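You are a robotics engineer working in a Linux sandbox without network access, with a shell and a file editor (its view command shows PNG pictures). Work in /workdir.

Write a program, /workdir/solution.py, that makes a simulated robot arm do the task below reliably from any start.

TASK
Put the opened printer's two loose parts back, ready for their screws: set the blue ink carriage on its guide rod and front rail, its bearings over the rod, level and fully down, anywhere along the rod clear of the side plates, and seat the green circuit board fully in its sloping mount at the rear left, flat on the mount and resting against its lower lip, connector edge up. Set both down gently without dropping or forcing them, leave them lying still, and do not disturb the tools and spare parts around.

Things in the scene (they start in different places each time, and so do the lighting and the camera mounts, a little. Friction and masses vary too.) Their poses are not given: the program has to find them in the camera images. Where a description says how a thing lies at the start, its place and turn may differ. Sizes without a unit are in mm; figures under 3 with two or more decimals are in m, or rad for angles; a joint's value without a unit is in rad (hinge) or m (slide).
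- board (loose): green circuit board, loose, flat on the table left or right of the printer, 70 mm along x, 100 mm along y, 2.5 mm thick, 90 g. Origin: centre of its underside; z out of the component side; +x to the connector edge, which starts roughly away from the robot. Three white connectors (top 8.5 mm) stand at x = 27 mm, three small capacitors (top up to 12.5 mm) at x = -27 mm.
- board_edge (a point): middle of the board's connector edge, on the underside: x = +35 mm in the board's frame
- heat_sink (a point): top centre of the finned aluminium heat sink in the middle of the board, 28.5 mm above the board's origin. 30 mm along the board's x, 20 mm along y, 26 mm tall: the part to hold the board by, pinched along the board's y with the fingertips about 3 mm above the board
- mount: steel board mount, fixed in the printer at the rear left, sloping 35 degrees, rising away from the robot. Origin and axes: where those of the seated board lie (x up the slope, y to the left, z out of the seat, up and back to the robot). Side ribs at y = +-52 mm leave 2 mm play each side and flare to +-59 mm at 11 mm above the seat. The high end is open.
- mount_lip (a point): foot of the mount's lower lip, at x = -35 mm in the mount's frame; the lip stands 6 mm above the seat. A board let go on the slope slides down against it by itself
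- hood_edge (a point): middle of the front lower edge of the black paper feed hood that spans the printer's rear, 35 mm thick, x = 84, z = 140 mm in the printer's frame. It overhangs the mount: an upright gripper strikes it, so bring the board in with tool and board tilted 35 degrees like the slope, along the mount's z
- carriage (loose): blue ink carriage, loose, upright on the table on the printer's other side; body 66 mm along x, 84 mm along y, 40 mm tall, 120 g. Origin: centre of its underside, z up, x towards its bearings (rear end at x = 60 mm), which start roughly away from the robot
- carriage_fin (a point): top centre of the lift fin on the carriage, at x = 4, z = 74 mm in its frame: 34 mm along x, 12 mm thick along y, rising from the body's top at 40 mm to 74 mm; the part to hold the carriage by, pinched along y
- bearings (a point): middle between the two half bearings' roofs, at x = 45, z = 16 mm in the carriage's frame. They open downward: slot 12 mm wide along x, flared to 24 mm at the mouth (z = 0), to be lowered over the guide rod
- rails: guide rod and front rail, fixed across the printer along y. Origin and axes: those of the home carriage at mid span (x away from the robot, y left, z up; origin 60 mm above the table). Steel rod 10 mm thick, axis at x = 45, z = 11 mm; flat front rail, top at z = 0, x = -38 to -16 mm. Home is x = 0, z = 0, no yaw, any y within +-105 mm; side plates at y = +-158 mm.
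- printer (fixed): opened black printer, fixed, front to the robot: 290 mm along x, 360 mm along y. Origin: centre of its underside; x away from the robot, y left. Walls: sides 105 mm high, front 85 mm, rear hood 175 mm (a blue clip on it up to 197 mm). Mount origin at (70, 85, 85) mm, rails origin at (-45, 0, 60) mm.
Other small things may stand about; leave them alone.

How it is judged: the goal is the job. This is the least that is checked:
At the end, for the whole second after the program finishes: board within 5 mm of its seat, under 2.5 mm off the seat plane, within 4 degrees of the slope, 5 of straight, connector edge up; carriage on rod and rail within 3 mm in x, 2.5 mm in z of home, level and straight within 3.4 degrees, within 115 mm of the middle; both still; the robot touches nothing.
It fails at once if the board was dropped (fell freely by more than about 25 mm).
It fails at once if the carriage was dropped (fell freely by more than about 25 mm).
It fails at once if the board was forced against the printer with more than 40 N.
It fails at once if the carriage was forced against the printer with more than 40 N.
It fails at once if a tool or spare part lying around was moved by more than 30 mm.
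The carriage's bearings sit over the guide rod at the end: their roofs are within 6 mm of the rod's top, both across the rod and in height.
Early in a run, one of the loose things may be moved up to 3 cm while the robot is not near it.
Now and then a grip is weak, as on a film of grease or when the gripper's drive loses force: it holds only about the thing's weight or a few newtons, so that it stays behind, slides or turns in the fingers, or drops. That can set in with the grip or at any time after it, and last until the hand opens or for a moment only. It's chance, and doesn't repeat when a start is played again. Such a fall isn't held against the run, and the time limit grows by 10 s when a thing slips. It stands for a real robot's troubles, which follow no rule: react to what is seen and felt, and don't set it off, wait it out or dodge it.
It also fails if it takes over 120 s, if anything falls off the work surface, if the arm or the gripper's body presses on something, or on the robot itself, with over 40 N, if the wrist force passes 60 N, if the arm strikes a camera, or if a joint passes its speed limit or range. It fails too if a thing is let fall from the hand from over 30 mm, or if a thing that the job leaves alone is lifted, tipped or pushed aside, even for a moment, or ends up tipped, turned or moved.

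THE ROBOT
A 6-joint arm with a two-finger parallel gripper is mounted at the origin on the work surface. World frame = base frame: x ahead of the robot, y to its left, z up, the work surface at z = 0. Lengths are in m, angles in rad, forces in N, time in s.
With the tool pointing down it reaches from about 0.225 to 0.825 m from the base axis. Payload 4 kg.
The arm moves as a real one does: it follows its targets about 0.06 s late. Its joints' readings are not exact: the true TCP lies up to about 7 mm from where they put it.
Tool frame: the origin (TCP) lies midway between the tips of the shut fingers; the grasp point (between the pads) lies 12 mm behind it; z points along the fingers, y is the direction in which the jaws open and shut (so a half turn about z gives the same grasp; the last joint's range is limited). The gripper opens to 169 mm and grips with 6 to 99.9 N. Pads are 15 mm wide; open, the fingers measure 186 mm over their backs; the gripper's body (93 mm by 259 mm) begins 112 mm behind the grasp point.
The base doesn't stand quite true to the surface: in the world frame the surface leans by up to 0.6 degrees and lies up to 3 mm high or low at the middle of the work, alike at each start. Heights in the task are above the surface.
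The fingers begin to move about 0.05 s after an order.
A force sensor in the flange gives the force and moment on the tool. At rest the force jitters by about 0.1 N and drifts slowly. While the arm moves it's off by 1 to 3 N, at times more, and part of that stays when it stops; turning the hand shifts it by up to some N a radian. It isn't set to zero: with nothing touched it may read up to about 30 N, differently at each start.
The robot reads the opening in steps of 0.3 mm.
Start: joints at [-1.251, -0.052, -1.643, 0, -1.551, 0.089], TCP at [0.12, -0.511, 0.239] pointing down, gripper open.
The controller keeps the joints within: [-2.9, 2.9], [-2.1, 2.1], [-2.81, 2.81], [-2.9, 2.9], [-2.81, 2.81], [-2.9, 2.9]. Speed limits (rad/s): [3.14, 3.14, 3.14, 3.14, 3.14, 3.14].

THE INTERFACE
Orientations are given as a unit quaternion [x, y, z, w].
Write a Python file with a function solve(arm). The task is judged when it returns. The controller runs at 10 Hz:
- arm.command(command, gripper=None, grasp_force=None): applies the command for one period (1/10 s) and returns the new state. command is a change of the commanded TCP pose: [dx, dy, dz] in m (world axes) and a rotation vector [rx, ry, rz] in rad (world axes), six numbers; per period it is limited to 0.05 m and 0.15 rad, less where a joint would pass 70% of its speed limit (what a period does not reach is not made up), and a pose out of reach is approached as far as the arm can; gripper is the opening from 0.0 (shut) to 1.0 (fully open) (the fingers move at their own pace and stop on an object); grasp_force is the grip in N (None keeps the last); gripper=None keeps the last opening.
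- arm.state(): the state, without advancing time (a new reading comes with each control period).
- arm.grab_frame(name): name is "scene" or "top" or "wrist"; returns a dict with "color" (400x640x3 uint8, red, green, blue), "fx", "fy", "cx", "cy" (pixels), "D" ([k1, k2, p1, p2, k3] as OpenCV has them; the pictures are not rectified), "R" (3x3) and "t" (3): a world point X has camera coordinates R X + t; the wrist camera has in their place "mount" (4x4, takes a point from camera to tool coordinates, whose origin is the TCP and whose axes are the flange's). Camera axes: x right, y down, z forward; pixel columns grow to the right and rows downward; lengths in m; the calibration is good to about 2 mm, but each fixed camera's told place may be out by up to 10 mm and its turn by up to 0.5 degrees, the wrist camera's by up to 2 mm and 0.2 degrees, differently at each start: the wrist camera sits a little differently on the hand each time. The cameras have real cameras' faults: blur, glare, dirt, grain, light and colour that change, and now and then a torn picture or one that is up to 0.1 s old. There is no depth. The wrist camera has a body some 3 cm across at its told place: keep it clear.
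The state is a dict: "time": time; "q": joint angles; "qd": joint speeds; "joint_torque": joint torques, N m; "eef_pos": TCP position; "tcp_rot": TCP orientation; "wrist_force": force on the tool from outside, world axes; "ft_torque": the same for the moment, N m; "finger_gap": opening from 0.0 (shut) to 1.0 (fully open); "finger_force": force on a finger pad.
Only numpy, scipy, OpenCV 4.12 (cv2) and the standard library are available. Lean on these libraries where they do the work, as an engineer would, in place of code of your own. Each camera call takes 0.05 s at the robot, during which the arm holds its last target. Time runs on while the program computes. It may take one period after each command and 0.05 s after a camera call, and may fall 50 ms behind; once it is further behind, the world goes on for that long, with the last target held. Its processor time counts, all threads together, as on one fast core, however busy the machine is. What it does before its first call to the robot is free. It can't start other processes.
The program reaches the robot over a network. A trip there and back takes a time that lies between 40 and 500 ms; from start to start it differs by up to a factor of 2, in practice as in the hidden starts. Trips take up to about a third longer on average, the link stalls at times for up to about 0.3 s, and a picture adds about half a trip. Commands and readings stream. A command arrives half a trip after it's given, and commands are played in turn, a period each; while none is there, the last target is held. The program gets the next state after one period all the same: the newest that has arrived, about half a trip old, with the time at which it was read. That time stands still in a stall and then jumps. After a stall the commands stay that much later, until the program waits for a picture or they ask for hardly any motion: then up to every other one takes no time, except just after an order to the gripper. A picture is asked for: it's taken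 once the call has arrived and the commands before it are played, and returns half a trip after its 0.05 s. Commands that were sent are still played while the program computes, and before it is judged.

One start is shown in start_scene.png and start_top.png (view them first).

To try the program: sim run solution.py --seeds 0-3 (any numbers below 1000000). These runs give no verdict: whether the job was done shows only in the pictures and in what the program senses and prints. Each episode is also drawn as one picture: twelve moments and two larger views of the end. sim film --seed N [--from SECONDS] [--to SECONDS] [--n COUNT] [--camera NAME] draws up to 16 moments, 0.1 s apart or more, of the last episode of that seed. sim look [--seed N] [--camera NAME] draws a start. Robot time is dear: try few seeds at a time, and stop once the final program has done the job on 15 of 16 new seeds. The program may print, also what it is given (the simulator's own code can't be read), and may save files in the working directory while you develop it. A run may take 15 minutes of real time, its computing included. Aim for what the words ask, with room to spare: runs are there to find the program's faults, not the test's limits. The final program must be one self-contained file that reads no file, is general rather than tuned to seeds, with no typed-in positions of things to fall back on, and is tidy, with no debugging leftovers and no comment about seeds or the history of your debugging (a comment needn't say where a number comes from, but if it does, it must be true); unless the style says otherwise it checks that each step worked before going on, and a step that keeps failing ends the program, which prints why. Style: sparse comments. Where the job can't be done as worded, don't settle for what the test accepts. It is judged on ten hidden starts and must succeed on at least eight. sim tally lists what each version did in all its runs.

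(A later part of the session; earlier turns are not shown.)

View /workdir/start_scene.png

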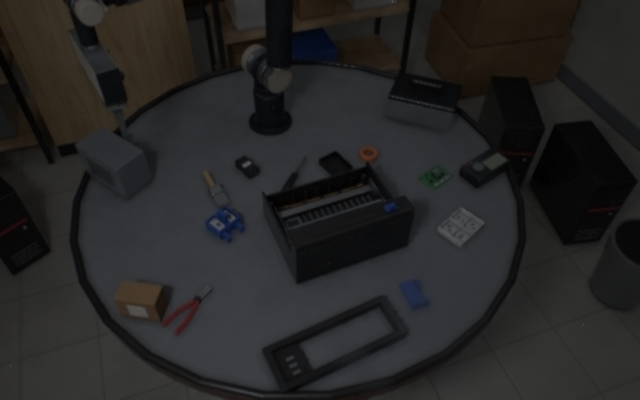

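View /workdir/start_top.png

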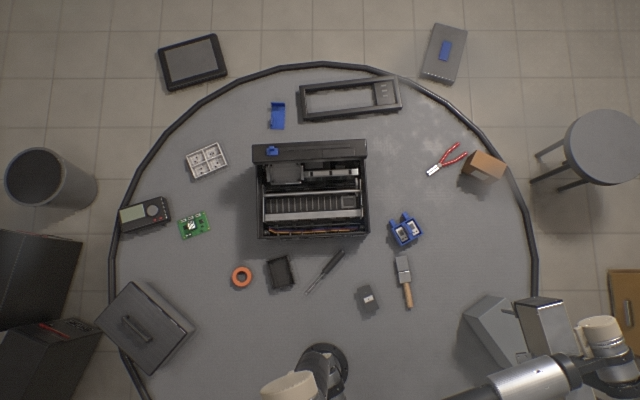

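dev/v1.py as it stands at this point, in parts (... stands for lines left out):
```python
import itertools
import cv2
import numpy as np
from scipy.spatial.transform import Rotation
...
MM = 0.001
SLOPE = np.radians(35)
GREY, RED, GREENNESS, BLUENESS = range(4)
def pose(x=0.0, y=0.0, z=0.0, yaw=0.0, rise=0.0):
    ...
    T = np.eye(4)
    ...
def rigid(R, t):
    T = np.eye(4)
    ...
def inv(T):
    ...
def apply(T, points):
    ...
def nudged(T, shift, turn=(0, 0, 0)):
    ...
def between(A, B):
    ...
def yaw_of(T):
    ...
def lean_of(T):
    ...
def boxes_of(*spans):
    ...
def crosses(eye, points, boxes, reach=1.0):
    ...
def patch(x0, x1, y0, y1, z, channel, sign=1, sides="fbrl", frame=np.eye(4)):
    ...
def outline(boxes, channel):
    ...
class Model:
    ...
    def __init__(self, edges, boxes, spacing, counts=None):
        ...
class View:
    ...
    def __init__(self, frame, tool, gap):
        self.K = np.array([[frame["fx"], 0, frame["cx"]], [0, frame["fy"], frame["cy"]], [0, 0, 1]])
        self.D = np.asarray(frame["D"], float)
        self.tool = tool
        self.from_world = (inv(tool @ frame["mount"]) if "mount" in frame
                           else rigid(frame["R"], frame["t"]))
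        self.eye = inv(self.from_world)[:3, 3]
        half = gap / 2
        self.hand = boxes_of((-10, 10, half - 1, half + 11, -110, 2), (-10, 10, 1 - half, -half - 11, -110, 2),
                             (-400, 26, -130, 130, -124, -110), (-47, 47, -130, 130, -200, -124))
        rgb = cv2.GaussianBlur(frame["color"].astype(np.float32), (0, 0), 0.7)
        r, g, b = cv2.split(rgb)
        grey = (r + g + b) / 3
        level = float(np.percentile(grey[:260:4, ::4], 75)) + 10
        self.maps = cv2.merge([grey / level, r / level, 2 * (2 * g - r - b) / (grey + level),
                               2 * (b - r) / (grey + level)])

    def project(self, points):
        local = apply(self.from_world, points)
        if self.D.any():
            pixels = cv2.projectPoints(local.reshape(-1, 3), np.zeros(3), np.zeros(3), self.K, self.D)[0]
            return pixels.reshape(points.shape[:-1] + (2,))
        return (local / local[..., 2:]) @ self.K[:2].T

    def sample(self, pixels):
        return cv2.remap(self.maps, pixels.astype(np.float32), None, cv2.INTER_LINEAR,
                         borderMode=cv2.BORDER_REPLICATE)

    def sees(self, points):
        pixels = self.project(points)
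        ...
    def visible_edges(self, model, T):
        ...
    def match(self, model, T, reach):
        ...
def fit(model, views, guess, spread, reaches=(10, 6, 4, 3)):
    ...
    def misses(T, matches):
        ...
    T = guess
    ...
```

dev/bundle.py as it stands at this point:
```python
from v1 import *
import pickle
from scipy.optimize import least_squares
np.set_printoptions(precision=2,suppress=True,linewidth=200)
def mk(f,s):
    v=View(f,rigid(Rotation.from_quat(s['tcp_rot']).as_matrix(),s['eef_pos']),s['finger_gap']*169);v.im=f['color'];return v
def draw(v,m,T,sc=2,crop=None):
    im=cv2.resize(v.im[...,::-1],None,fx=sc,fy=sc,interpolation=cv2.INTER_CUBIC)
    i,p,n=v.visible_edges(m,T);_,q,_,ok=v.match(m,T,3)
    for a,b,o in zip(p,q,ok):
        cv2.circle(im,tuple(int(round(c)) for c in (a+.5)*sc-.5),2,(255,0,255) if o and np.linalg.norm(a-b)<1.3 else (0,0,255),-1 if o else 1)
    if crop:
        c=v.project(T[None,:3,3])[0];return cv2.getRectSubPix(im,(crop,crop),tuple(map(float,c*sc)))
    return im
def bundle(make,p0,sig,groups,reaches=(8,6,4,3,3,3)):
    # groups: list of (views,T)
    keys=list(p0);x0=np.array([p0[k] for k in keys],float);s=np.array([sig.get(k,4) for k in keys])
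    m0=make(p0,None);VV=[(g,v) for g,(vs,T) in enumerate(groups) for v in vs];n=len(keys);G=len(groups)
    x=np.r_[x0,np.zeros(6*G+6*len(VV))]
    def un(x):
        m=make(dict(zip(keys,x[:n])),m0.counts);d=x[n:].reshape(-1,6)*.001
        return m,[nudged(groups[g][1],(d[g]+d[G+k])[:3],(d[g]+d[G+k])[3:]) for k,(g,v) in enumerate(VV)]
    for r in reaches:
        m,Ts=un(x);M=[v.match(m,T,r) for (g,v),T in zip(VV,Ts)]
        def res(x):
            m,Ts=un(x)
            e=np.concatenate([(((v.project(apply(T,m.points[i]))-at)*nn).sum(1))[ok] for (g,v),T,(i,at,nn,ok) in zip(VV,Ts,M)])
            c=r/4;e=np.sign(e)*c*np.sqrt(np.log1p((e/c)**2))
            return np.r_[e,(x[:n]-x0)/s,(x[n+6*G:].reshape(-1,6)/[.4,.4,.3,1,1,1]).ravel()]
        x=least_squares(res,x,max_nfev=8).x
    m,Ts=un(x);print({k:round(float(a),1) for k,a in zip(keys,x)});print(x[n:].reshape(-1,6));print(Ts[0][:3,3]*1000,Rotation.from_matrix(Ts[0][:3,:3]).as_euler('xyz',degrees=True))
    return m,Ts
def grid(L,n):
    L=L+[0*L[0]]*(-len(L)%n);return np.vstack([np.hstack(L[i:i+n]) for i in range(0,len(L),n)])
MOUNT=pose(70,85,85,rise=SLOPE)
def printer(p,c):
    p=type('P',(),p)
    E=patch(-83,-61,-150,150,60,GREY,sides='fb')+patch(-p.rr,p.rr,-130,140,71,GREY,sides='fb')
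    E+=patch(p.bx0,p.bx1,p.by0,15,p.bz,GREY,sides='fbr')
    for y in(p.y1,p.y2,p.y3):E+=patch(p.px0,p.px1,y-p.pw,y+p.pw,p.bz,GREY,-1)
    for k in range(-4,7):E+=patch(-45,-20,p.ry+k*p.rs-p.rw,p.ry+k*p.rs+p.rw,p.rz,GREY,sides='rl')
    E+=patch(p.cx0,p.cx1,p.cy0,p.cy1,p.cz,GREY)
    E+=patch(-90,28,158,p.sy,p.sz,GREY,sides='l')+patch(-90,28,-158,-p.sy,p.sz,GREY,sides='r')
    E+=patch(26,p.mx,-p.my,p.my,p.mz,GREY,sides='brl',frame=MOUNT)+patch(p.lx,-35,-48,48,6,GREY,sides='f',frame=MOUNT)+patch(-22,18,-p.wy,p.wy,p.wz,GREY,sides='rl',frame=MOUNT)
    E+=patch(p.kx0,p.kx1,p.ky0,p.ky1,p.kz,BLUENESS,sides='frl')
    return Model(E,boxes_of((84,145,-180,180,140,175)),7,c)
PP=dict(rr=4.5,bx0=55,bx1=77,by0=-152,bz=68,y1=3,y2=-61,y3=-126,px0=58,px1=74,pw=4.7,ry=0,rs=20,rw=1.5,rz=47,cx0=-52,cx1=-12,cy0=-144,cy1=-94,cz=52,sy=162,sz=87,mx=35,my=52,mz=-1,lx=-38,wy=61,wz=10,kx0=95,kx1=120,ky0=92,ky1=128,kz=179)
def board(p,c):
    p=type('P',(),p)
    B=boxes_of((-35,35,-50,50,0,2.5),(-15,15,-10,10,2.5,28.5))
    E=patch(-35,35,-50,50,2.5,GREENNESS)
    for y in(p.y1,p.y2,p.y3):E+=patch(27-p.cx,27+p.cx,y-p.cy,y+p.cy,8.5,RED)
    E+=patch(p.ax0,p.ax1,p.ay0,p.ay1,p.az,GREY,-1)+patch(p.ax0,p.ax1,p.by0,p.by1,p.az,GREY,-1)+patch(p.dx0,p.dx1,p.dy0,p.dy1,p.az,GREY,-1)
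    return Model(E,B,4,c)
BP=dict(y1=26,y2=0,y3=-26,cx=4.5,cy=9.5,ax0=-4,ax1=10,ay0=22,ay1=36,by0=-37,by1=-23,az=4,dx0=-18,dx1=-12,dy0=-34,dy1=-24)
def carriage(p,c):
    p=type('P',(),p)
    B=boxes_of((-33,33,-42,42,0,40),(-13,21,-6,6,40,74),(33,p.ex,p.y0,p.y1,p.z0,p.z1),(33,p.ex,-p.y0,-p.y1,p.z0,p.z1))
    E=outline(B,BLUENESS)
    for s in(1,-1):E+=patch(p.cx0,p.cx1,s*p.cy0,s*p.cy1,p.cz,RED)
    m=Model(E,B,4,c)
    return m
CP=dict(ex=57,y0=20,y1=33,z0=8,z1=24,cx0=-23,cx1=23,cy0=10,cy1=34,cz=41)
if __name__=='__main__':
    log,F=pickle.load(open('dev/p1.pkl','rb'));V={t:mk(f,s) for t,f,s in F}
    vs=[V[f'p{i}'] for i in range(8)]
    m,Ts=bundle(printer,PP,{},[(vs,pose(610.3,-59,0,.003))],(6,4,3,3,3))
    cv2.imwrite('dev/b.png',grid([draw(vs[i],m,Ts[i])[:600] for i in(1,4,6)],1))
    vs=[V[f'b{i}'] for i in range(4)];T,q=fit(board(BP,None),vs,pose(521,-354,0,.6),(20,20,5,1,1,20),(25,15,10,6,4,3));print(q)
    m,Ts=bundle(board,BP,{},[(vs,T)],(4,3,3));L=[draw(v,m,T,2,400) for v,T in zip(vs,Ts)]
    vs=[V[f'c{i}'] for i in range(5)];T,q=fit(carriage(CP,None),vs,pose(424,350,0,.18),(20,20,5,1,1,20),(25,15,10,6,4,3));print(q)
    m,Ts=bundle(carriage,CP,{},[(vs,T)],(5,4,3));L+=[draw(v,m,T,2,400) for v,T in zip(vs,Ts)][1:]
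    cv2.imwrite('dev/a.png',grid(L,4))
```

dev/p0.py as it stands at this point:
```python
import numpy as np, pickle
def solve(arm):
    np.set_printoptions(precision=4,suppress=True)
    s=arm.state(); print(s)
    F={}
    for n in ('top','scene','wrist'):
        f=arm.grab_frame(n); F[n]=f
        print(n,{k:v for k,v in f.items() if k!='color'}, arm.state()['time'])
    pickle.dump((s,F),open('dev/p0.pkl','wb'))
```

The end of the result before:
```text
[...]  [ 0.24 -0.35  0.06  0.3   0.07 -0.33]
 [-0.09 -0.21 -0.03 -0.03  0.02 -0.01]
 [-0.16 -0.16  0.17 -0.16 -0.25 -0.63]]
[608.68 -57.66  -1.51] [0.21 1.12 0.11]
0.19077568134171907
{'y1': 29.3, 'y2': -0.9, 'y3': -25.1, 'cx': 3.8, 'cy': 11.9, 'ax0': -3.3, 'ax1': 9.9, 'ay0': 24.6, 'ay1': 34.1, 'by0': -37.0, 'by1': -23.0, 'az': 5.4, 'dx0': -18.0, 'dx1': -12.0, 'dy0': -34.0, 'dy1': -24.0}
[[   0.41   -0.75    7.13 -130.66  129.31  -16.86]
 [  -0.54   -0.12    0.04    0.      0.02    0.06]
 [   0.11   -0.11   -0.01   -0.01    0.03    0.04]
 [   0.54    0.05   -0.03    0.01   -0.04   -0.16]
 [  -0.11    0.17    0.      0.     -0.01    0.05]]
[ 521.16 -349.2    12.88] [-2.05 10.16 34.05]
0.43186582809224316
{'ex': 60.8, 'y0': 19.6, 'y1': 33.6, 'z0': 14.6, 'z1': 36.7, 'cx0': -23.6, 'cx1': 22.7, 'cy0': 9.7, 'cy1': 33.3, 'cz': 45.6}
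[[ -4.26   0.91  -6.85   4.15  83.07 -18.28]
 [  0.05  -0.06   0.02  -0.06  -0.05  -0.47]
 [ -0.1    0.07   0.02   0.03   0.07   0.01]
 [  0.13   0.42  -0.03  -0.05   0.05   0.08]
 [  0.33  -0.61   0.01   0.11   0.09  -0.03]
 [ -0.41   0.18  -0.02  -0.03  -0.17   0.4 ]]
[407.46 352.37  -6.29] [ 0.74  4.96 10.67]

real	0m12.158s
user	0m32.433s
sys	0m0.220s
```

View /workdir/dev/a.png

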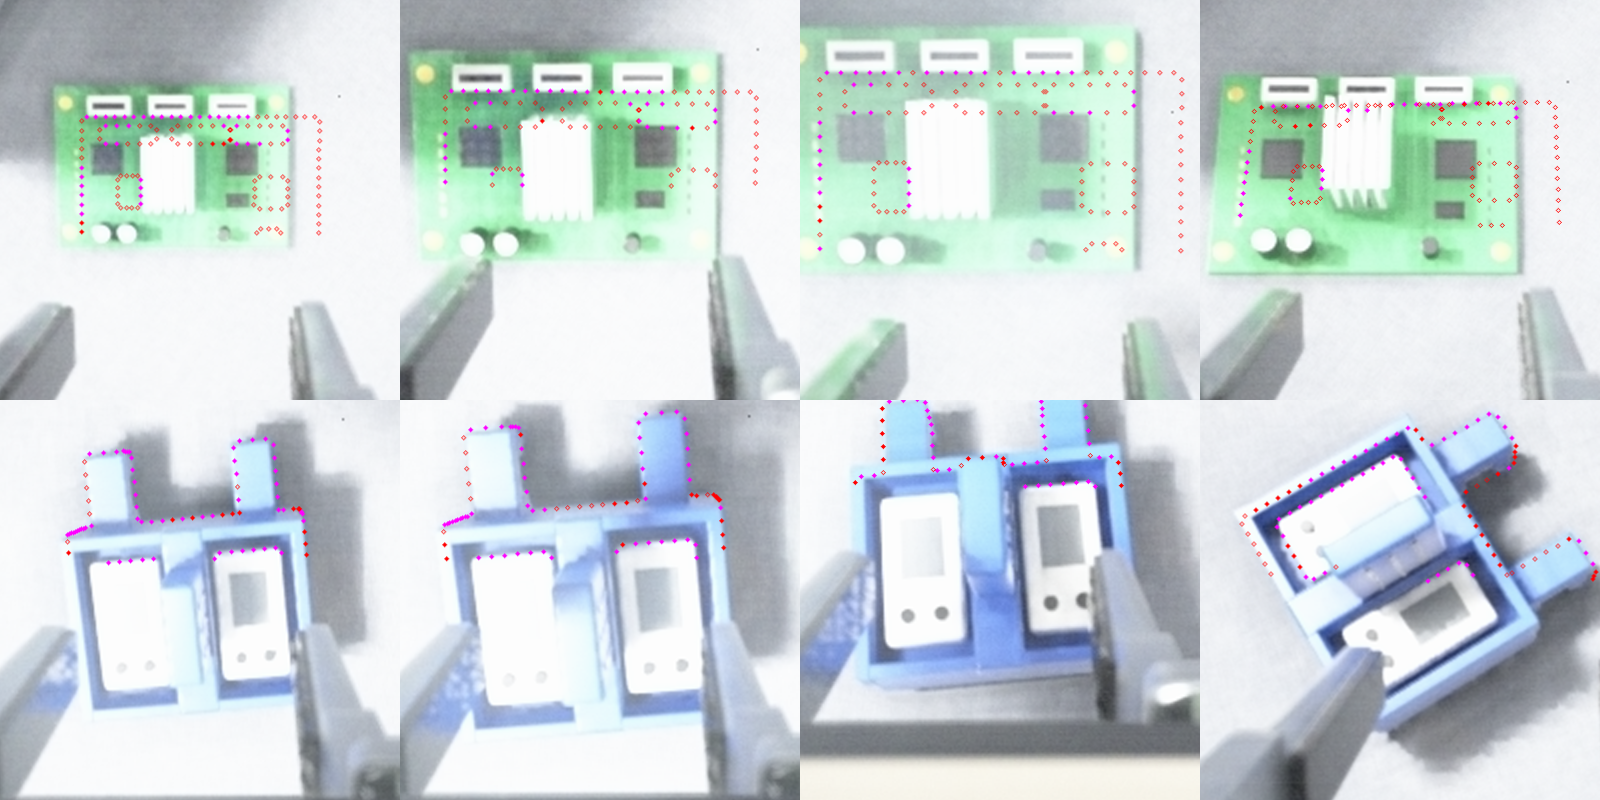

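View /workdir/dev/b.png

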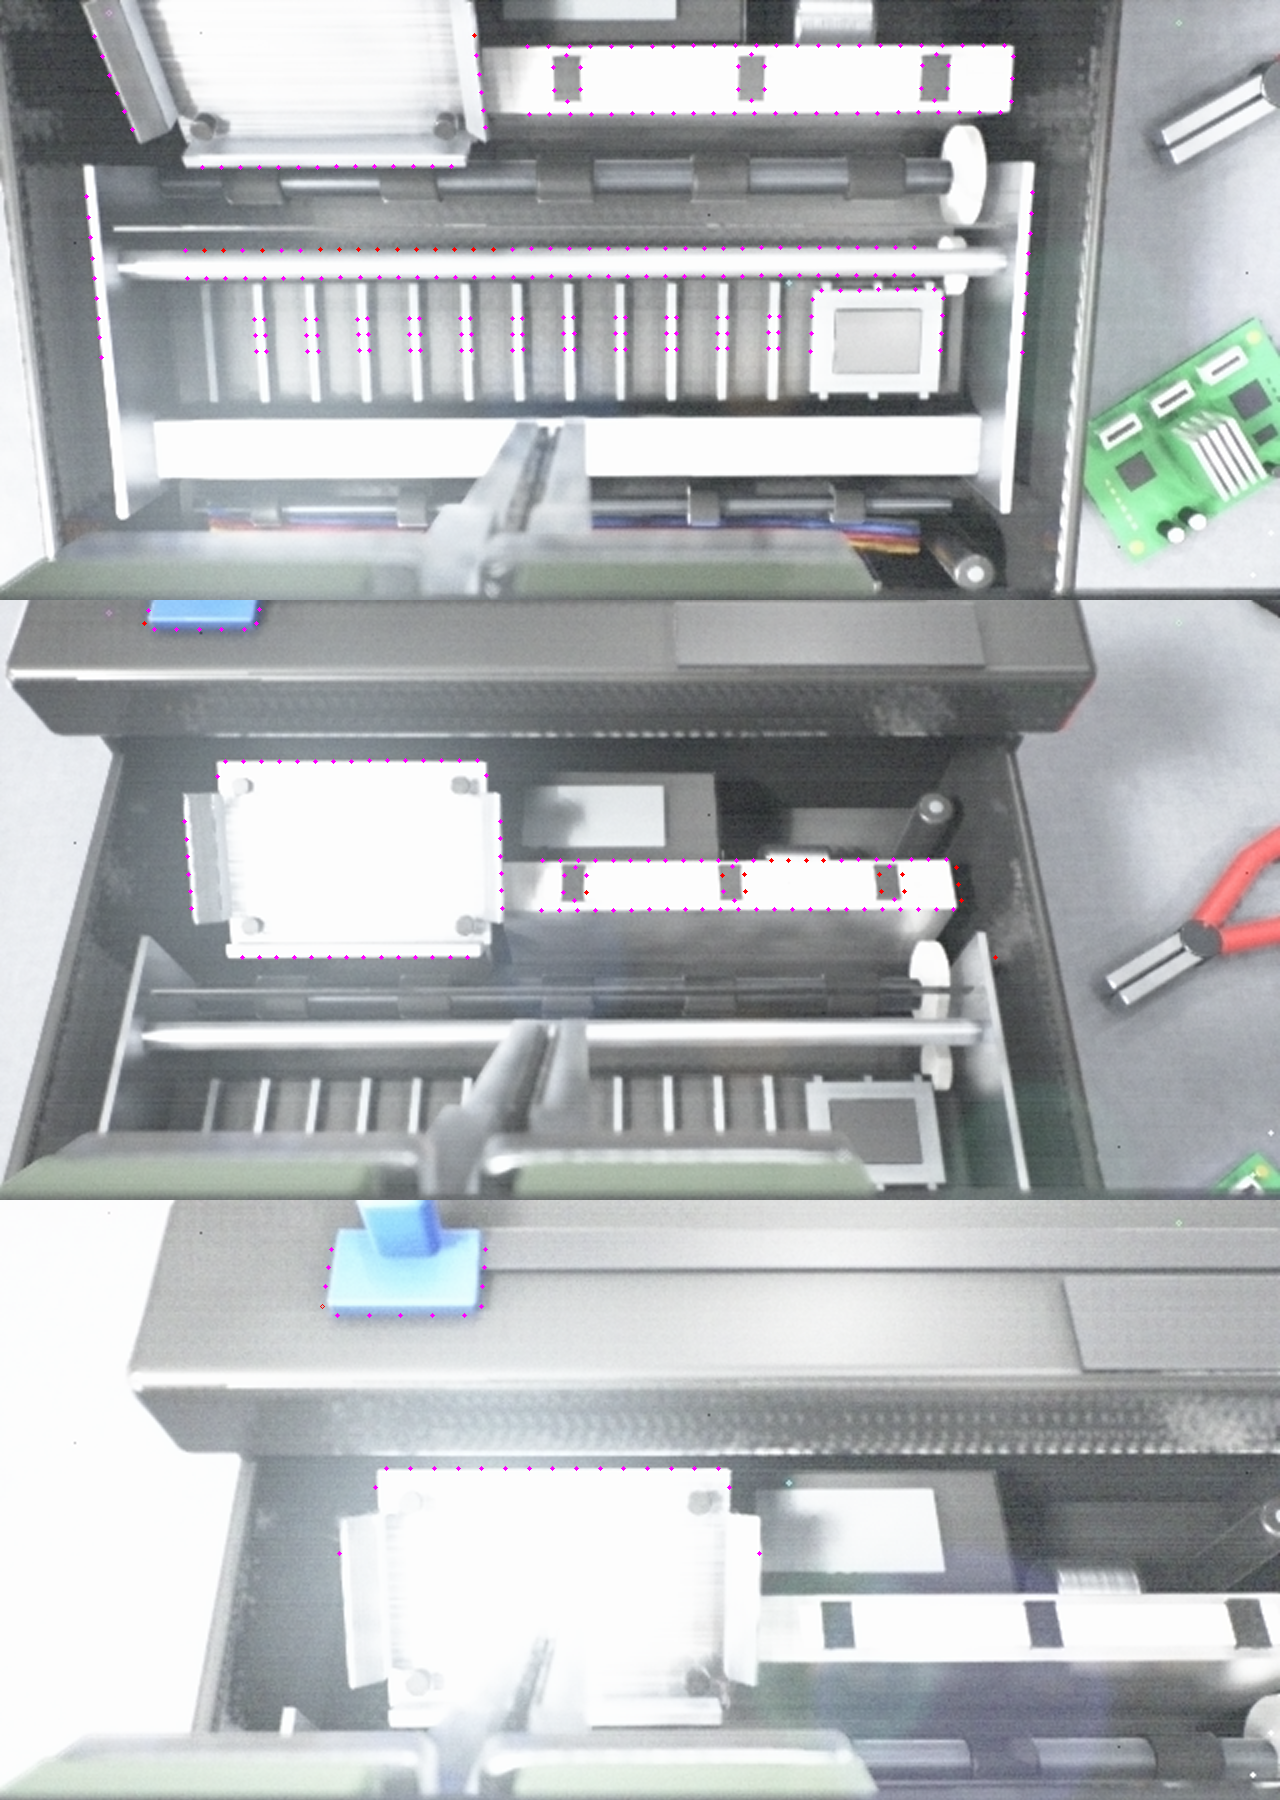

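```bash
cd /workdir; python3 - <<'E'
s=open('dev/v1.py').read()
s=s.replace("(-400, 26, -130, 130, -124, -110), (-47, 47, -130, 130, -200, -124))","(-400, 24, -130, 130, -112, -110))")
s=s.replace("""    def project(self""","""        dx, dy = (cv2.Sobel(self.maps, -1, *order, scale=1 / 8) for order in ((1, 0), (0, 1)))
        strength = np.sqrt(dx * dx + dy * dy + 0.025 ** 2)
        self.gradients = np.ascontiguousarray(np.stack([dx / strength, dy / strength]).transpose(3, 0, 1, 2))

    def project(self""").replace("level)])\n\n        dx","level)])\n        dx")
s=s.replace("""    def sample(self""","""    def on_plane(self, pixel, T):
        \"\"\"The point of T's x-y plane that is seen at a pixel.\"\"\"
        flat = cv2.undistortPoints(np.array([[pixel]], float), self.K, self.D)[0, 0]
        ray = self.from_world[:3, :3].T @ np.append(flat, 1)
        return self.eye + ray * ((T[:3, 3] - self.eye) @ T[:3, 2]) / (ray @ T[:3, 2])

    def sample(self""")
s=s.replace("""

def fit(""","""
    def search(self, model, guess, radius, turns=(0,)):
        \"\"\"Slide the model up to radius mm in its own plane, at each turn in degrees: best pose and score.\"\"\"
        r = int(np.ceil(radius * MM * self.K[0, 0] / np.linalg.norm(guess[:3, 3] - self.eye)))
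        padded = np.pad(self.gradients, ((0, 0), (0, 0), (r, r), (r, r)))
        best = guess, 0.0
        for turn in turns:
            T = guess @ pose(yaw=np.radians(turn))
            index, pixels, normals = self.visible_edges(model, T)
            votes = np.zeros((2 * r + 1, 2 * r + 1), np.float32)
            for channel, (u, v), (nu, nv) in zip(model.channel[index], np.rint(pixels).astype(int), normals.tolist()):
                du, dv = padded[channel, :, v:v + 2 * r + 1, u:u + 2 * r + 1]
                votes += nu * du + nv * dv
            _, score, _, at = cv2.minMaxLoc(votes / max(len(index), 40))
            if score > best[1]:
                middle = rigid(T[:3, :3], apply(T, model.points[index].mean(0)))
                moved = self.on_plane(self.project(middle[:3, 3]) + at - r, middle)
                best = nudged(T, moved - middle[:3, 3]), score
        return best


def fit(""")
open('dev/v1.py','w').write(s)
s=open('dev/bundle.py').read()
s=s.replace("pose(521,-354,0,.6),(20,20,5,1,1,20),(25,15,10,6,4,3)","vs[0].search(board(BP,None),pose(521,-354,0,.6),40,range(-9,10,3))[0],(20,20,5,1,1,20)")
s=s.replace("pose(424,350,0,.18),(20,20,5,1,1,20),(25,15,10,6,4,3)","vs[0].search(carriage(CP,None),pose(424,350,0,.18),40,range(-9,10,3))[0],(20,20,5,1,1,20)")
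s=s.replace("ex=57,y0=20,y1=33,z0=8,z1=24","ex=60,y0=20,y1=33,z0=4,z1=26")
open('dev/bundle.py','w').write(s)
E
python3 dev/bundle.py
```

View /workdir/dev/a.png

```text
{'rr': 5.1, 'bx0': 52.3, 'bx1': 75.2, 'by0': -157.8, 'bz': 72.1, 'y1': -2.3, 'y2': -66.5, 'y3': -130.8, 'px0': 56.7, 'px1': 72.2, 'pw': 4.6, 'ry': 0.2, 'rs': 20.0, 'rw': 2.0, 'rz': 49.4, 'cx0': -53.6, 'cx1': -12.9, 'cy0': -145.1, 'cy1': -94.1, 'cz': 50.0, 'sy': 161.9, 'sz': 86.9, 'mx': 37.3, 'my': 53.0, 'mz': -4.8, 'lx': -39.4, 'wy': 59.9, 'wz': 13.1, 'kx0': 99.5, 'kx1': 120.0, 'ky0': 92.0, 'ky1': 132.2, 'kz': 179.3}
[[-0.62  1.11 -2.52  2.25 10.95 -0.85]
 [-0.36  0.27  0.27 -0.01 -0.14 -0.5 ]
 [-0.09  0.24  0.09  0.01  0.07  0.19]
 [ 0.75  1.06  0.21 -0.06  0.18  1.37]
 [ 0.18 -0.85  0.02 -0.03 -0.27 -0.44]
 [-0.28  0.72 -0.83 -0.35  0.31  0.37]
 [ 0.14 -0.74  0.09  0.52  0.05 -0.19]
 [-0.04 -0.51 -0.07  0.2   0.12 -0.05]
 [-0.3  -0.19  0.22 -0.28 -0.32 -0.75]]
[609.33 -57.62  -2.25] [0.13 0.62 0.1 ]
0.7760736196319018
{'y1': 25.9, 'y2': 0.2, 'y3': -25.3, 'cx': 4.5, 'cy': 9.4, 'ax0': -2.9, 'ax1': 11.0, 'ay0': 21.2, 'ay1': 34.6, 'by0': -36.3, 'by1': -22.4, 'az': 3.9, 'dx0': -16.7, 'dx1': -10.6, 'dy0': -32.3, 'dy1': -22.5}
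[[-0.16 -0.09  0.36  9.34  6.02 -0.43]
 [-0.44 -0.02  0.21 -0.01  0.01 -0.07]
 [ 0.14 -0.46  0.04  0.02  0.02  0.04]
 [ 0.58 -0.06 -0.17  0.01 -0.05 -0.08]
 [-0.28  0.54 -0.08 -0.01  0.03  0.11]]
[ 525.06 -332.26    2.25] [ 0.34 -0.59 34.43]
0.5305389221556887
{'ex': 60.7, 'y0': 19.9, 'y1': 34.2, 'z0': 11.5, 'z1': 38.1, 'cx0': -24.4, 'cx1': 22.2, 'cy0': 9.8, 'cy1': 33.7, 'cz': 46.8}
[[-2.56  1.38 -8.82 25.31 72.04  4.98]
 [-0.28 -0.27 -0.01 -0.08 -0.08 -0.51]
 [-0.44  0.07 -0.04 -0.09 -0.05 -0.16]
 [-0.31  0.23 -0.07  0.01 -0.    0.16]
 [ 1.45 -0.93  0.17  0.1   0.23 -0.01]
 [-0.42  0.9  -0.05  0.06 -0.09  0.52]]
[407.07 353.32 -11.52] [ 1.35  5.01 10.69]
```

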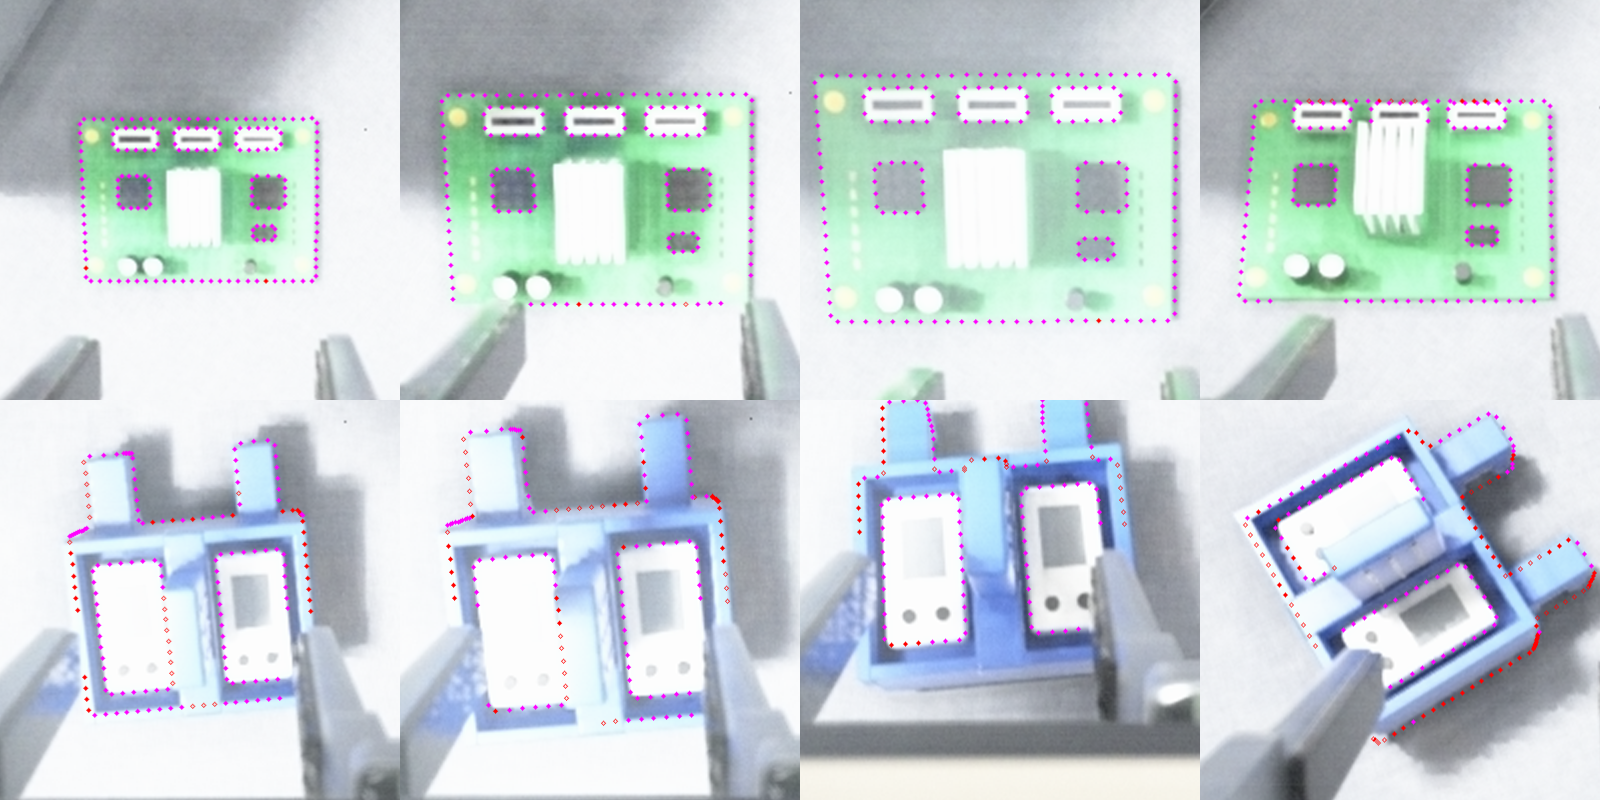

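```bash
cd /workdir; python3 - <<'E'
s=open('dev/bundle.py').read()
s=s.replace("""    m=Model(E,B,4,c)
""","""    for s in(1,-1):E+=patch(-p.ix,p.ix,s*7,s*p.iy,40,GREY,-1,sides='fb'+'rl'[s>0])
    B=np.concatenate([B[1:],boxes_of((-33,33,-42,42,0,25),(-33,-29.5,-42,42,0,40),(29.5,33,-42,42,0,40),(-33,33,38.5,42,0,40),(-33,33,-38.5,-42,0,40),(-33,33,-6,6,0,40))])
    m=Model(E,B,4,c)
""").replace("cz=41)","cz=36,ix=29,iy=38)").replace("z0=4,z1=26","z0=4,z1=24")
s=s.replace("(x[:n]-x0)/s,","(x[:n]-x0)/s,x[n:n+6*G].reshape(-1,6)[:,3:5].ravel()/5,")
s=s.replace("(20,20,5,1,1,20)","(20,20,3,.2,.2,20)")
open('dev/bundle.py','w').write(s)
E
python3 dev/bundle.py
```

View /workdir/dev/a.png

```text
{'rr': 5.1, 'bx0': 52.3, 'bx1': 75.1, 'by0': -157.7, 'bz': 71.7, 'y1': -2.2, 'y2': -66.4, 'y3': -130.7, 'px0': 56.7, 'px1': 72.2, 'pw': 4.6, 'ry': 0.2, 'rs': 20.0, 'rw': 2.0, 'rz': 49.3, 'cx0': -53.7, 'cx1': -13.0, 'cy0': -145.0, 'cy1': -94.1, 'cz': 49.9, 'sy': 161.9, 'sz': 86.8, 'mx': 37.1, 'my': 53.0, 'mz': -5.2, 'lx': -39.4, 'wy': 59.9, 'wz': 12.6, 'kx0': 100.2, 'kx1': 120.0, 'ky0': 96.1, 'ky1': 132.2, 'kz': 178.3}
[[-0.32  1.09 -2.19  2.01  6.71 -0.86]
 [-0.32  0.27  0.28 -0.01 -0.12 -0.5 ]
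 [-0.06  0.23  0.1   0.04  0.14  0.19]
 [ 0.77  1.05  0.23 -0.05  0.25  1.37]
 [ 0.2  -0.84  0.02 -0.01 -0.2  -0.45]
 [-0.36  0.69 -0.85 -0.32  0.28  0.38]
 [ 0.11 -0.74  0.07  0.58  0.07 -0.22]
 [-0.07 -0.48 -0.08  0.12  0.12 -0.05]
 [-0.27 -0.18  0.23 -0.26 -0.26 -0.72]]
[609.65 -57.64  -1.92] [0.12 0.38 0.09]
0.7791411042944786
{'y1': 25.9, 'y2': 0.2, 'y3': -25.4, 'cx': 4.5, 'cy': 9.4, 'ax0': -2.9, 'ax1': 11.0, 'ay0': 21.2, 'ay1': 34.6, 'by0': -36.3, 'by1': -22.4, 'az': 3.8, 'dx0': -16.7, 'dx1': -10.6, 'dy0': -32.3, 'dy1': -22.6}
[[-0.17 -0.08  0.44  3.79 -1.39 -1.1 ]
 [-0.43 -0.02  0.19  0.   -0.01 -0.05]
 [ 0.14 -0.46  0.02  0.05  0.    0.1 ]
 [ 0.59 -0.05 -0.18  0.05 -0.07 -0.05]
 [-0.29  0.53 -0.03  0.05  0.02  0.  ]]
[ 525.04 -332.27    2.3 ] [ 0.12 -0.23 34.44]
0.6015701668302257
{'ex': 59.8, 'y0': 19.9, 'y1': 33.5, 'z0': 1.5, 'z1': 25.6, 'cx0': -23.5, 'cx1': 23.2, 'cy0': 9.8, 'cy1': 33.6, 'cz': 34.7, 'ix': 28.6, 'iy': 37.2}
[[-0.42  0.14  0.46  2.21 14.85  1.66]
 [-0.27 -0.12  0.13 -0.1   0.01 -0.37]
 [-0.1   0.24  0.12 -0.08  0.16 -0.19]
 [ 0.09  0.31 -0.1   0.05  0.24  0.19]
 [ 0.62 -0.92 -0.13  0.13  0.15  0.19]
 [-0.35  0.49 -0.02  0.08  0.03  0.18]]
[409.85 352.85   2.42] [ 0.23  0.87 10.52]
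```

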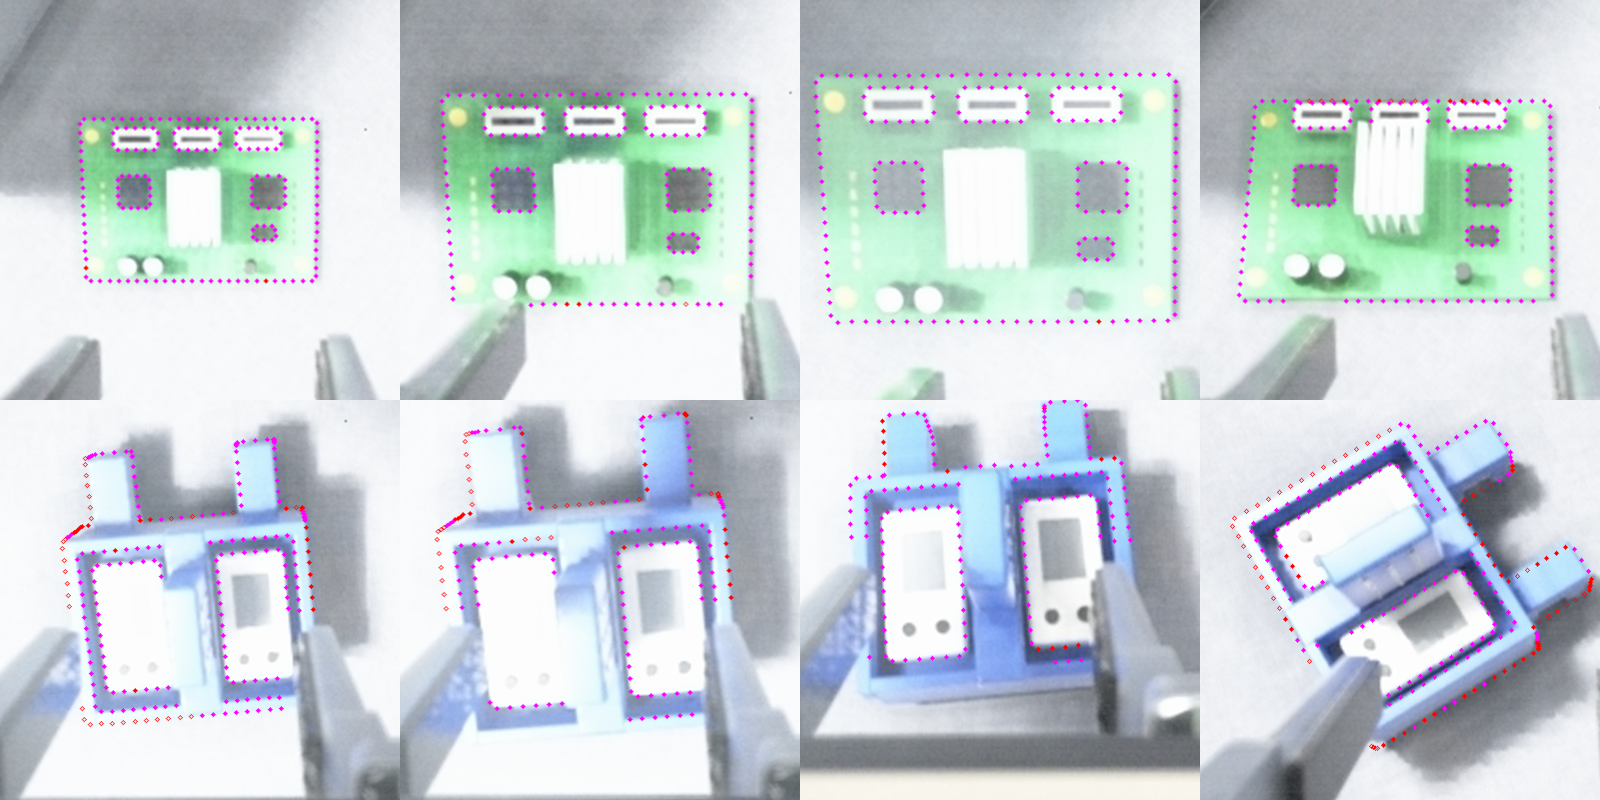

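```bash
cd /workdir; mkdir -p dev/top; for s in $(seq 0 39); do p=$(sim look --seed $s --camera top | cut -d' ' -f2); mv $p dev/top/$s.png; done
cat > dev/v2.py <<'E'


MOUNT = pose(70, 85, 85, rise=SLOPE)
RAILS = pose(-45, 0, 60)
HOUSING = boxes_of((84, 145, -180, 180, 140, 175), (98, 130, 94, 134, 175, 197), (137, 145, -180, 180, 0, 140),
                   (-145, 145, 158, 180, 0, 105), (-145, 145, -158, -180, 0, 105),
                   (84, 145, 172, 180, 105, 140), (84, 145, -172, -180, 105, 140),
                   (-145, -137, -180, 180, 0, 85))


def printer_model():
    edges = (patch(-83, -61, -150, 150, 60, GREY, sides="fb")  # front rail
             + patch(-5, 5, -130, 140, 71, GREY, sides="fb")  # guide rod
             + patch(52.3, 75.1, -157.7, 15, 71.7, GREY, sides="fbr")  # rear bar
             + patch(-53.7, -13, -145, -94, 50, GREY)  # service station
             + patch(-90, 28, -162, 162, 87, GREY, sides="rl")  # side plates
             + patch(26, 37.1, -53, 53, -5, GREY, sides="brl", frame=MOUNT)
             + patch(-39.4, -35, -48, 48, 6, GREY, sides="f", frame=MOUNT)
             + patch(-22, 18, -60, 60, 12.6, GREY, sides="rl", frame=MOUNT))
    for y in (-2.2, -66.4, -130.7):  # pads on the rear bar
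        edges += patch(56.7, 72.2, y - 4.6, y + 4.6, 71.7, GREY, -1)
    for y in range(-80, 121, 20):  # platen ribs
        edges += patch(-45, -20, y - 1.8, y + 1.8, 49.3, GREY, sides="rl")
    return Model(edges, HOUSING[:1], 7)


def board_model():
    edges = (patch(-35, 35, -50, 50, 2.5, GREENNESS)
             + patch(-3, 11, 21, 34.8, 4, GREY, -1)  # chips
             + patch(-3, 11, -36.3, -22.4, 4, GREY, -1)
             + patch(-16.7, -10.6, -32.3, -22.5, 4, GREY, -1))
    for y in (-25.7, 0, 25.7):  # connectors
        edges += patch(22.5, 31.5, y - 9.4, y + 9.4, 8.5, RED)
    return Model(edges, boxes_of((-35, 35, -50, 50, 0, 2.5), (-15, 15, -10, 10, 2.5, 28.5),
                                 (23, 31, -35, 35, 2.5, 8.5)), 4)


def carriage_model():
    fin_and_bearings = [(-13, 21, -6, 6, 40, 74), (33, 60, 20, 33.6, 14, 25), (33, 60, -20, -33.6, 14, 25)]
    boxes = fin_and_bearings + [(-33, 33, -42, 42, 0, 25), (-33, 33, -6, 6, 0, 40)]
    edges = outline(boxes_of((-33, 33, -42, 42, 0, 40), *fin_and_bearings), BLUENESS)
    for s, outer in ((1, "l"), (-1, "r")):
        edges += patch(-23.4, 23.4, s * 9.8, s * 33.6, 34.7, RED)  # cartridge
        edges += patch(-28.7, 28.7, s * 7, s * 37.4, 40, GREY, -1, sides="fb" + outer)  # its pocket
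        boxes += [(s * 29.5, s * 33, -42, 42, 0, 40), (-33, 33, s * 38.5, s * 42, 0, 40)]
    return Model(edges, boxes_of(*boxes), 4)


PRINTER = printer_model()
E
cat > dev/t2.py <<'E'
from bundle import *
import time
exec(open('dev/v2.py').read())
s,F=pickle.load(open('dev/p0.pkl','rb'));f=F['top']
B,C=board_model(),carriage_model();L=[]
def blobs(v,ch,plane):
    m=v.maps[...,ch];m=cv2.GaussianBlur(m-np.median(m[::4,::4]),(0,0),1.5)
    mask=cv2.morphologyEx((m>.2).astype('u1'),cv2.MORPH_CLOSE,np.ones((7,7),'u1'))
    n,_,st,c=cv2.connectedComponentsWithStats(mask)
    return [(v.on_plane(c[i],plane),st[i,4]) for i in range(1,n) if st[i,4]>60]
for k in range(40):
    f['color']=cv2.imread(f'dev/top/{k}.png')[...,::-1].copy();t=time.process_time();v=mk(f,s)
    T,sc=v.search(PRINTER,pose(550),250,range(-24,25,2));T,sc=v.search(PRINTER,T,20,(-1,0,1));T,q=fit(PRINTER,[v],T,(10,10,2,.3,.3,3),(3,2))
    o=f'{k} P {T[:2,3]*1000} {np.degrees(yaw_of(T)):.0f} {sc:.2f} {q:.2f} '
    im=cv2.resize(v.im[...,::-1],None,fx=1,fy=1)
    R=[(PRINTER,T)]
    for m,ch,h in((B,GREENNESS,0),(C,BLUENESS,30)):
        r=sorted([v.search(m,pose(*p[:2]*1000),25,range(-60,61,6))+(a,) for p,a in blobs(v,ch,pose(z=h))],key=lambda a:-a[1])
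        if r:o+=f'| {(inv(T)@r[0][0])[:2,3].round(3)*1000} {np.degrees(yaw_of(r[0][0])):.0f} '+str([(round(a[1],2),int(a[2])) for a in r[:2]]);R.append((m,r[0][0]))
    for m,T in R:
        for p in v.visible_edges(m,T)[1][::2]:im[int(p[1]+.5),int(p[0]+.5)]=(0,0,255)
    L.append(im[100:300,150:470]);print(o,round(time.process_time()-t,2))
cv2.imwrite('dev/a.png',grid(L,5))
E
OMP_NUM_THREADS=1 OPENBLAS_NUM_THREADS=1 python3 dev/t2.py
```

View /workdir/dev/a.png

```text
0 P [623.26 -61.1 ] -0 0.85 0.95 | [ -97. -288.] 36 [(0.84, 617)]| [-199.  420.] 12 [(0.64, 556), (0.24, 452)] 0.46
1 P [622.66  85.54] 6 0.80 0.94 | [-118. -447.] -0 [(0.86, 598)]| [-112.  329.] 12 [(0.71, 793), (0.31, 462)] 0.5
2 P [573.16 -39.3 ] -3 0.87 0.95 | [ 31. 345.] -6 [(0.79, 584)]| [  12. -265.] -12 [(0.59, 695), (0.33, 470)] 0.48
3 P [627.46  52.65] 3 0.83 0.97 | [-191.  292.] 12 [(0.84, 656)]| [-298. -443.] -6 [(0.67, 688), (0.28, 435)] 0.46
4 P [572.03  35.65] -6 0.76 0.92 | [  -5. -355.] -18 [(0.83, 605)]| [-135.  255.] -12 [(0.72, 740), (0.26, 228)] 0.5
5 P [576.39 -21.1 ] -3 0.89 0.97 | [-157.  345.] -18 [(0.84, 598)]| [-176. -385.] -30 [(0.7, 795), (0.32, 495)] 0.48
6 P [626.51  62.73] -3 0.83 0.96 | [-243.  389.] 12 [(0.83, 640)]| [ -74. -468.] 12 [(0.69, 736), (0.33, 493)] 0.41
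7 P [595.26 -26.98] -6 0.82 0.98 | [-26. 303.] -0 [(0.86, 613)]| [-249. -347.] -0 [(0.63, 736), (0.39, 299)] 0.45
8 P [532.69  16.71] 1 0.87 0.97 | [-47. 354.] -0 [(0.86, 681)]| [-130. -368.] -12 [(0.72, 661), (0.27, 215)] 0.44
9 P [562.55  23.98] 1 0.82 0.96 | [-124.  351.] 24 [(0.79, 518)]| [-122. -415.] -18 [(0.72, 705), (0.28, 437)] 0.45
10 P [617.14 -64.06] -0 0.82 0.94 | [-88. 404.] -30 [(0.88, 583)]| [-147. -328.] -18 [(0.69, 754), (0.27, 512)] 0.44
11 P [ 524.44 -135.99] -6 0.79 0.95 | [-240.  403.] -18 [(0.84, 565)]| [ -98. -365.] -6 [(0.69, 293), (0.26, 367)] 0.45
12 P [624.68  29.18] -5 0.85 0.97 | [-136. -463.] -24 [(0.81, 573)]| [-88. 266.] -12 [(0.66, 667), (0.23, 235)] 0.39
13 P [637.48  46.18] -2 0.82 0.96 | [-164.  317.] 12 [(0.78, 422)]| [-293. -358.] -6 [(0.67, 666), (0.27, 217)] 0.39
14 P [606.65 -68.98] 2 0.85 0.99 | [-176.  333.] 12 [(0.88, 652)]| [-132. -272.] -18 [(0.69, 657), (0.24, 227)] 0.43
15 P [621.35 -11.98] -4 0.81 0.96 | [-103. -305.] 6 [(0.85, 579)]| [-154.  288.] -36 [(0.65, 756), (0.26, 631)] 0.37
16 P [458.34  77.81] -1 0.81 0.94 | [   3. -482.] 12 [(0.85, 595)]| [ 42. 262.] 12 [(0.62, 699), (0.26, 435)] 0.43
17 P [606.9  -26.24] -2 0.88 0.98 | [-138.  371.] 12 [(0.85, 652)]| [-223. -409.] -24 [(0.58, 323), (0.31, 471)] 0.48
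18 P [623.48 -11.98] 3 0.85 0.96 | [-230.  357.] 6 [(0.87, 606)]| [-189. -421.] -30 [(0.67, 782), (0.28, 239)] 0.44
19 P [595.29 132.71] 3 0.80 0.94 | [-252.  240.] 24 [(0.87, 594)]| [ -82. -474.] -6 [(0.7, 623), (0.29, 454)] 0.44
Traceback (most recent call last):
  File "/workdir/dev/t2.py", line 18, in <module>
    r=sorted([v.search(m,pose(*p[:2]*1000),25,range(-60,61,6))+(a,) for p,a in blobs(v,ch,pose(z=h))],key=lambda a:-a[1])
              ~~~~~~~~^^^^^^^^^^^^^^^^^^^^^^^^^^^^^^^^^^^^^^^^
  File "/workdir/dev/v1.py", line 193, in search
    index, pixels, normals = self.visible_edges(model, T)
                             ~~~~~~~~~~~~~~~~~~^^^^^^^^^^
  File "/workdir/dev/v1.py", line 163, in visible_edges
    pixels, ahead, aside = (self.project(apply(T, points + MM * d)) for d in (0, model.along[ok], across[ok]))
    ^^^^^^^^^^^^^^^^^^^^
  File "/workdir/dev/v1.py", line 163, in <genexpr>
    pixels, ahead, aside = (self.project(apply(T, points + MM * d)) for d in (0, model.along[ok], across[ok]))
                            ~~~~~~~~~~~~^^^^^^^^^^^^^^^^^^^^^^^^^^^
  File "/workdir/dev/v1.py", line 134, in project
    return pixels.reshape(points.shape[:-1] + (2,))
           ^^^^^^^^^^^^^^
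AttributeError: 'NoneType' object has no attribute 'reshape'
```

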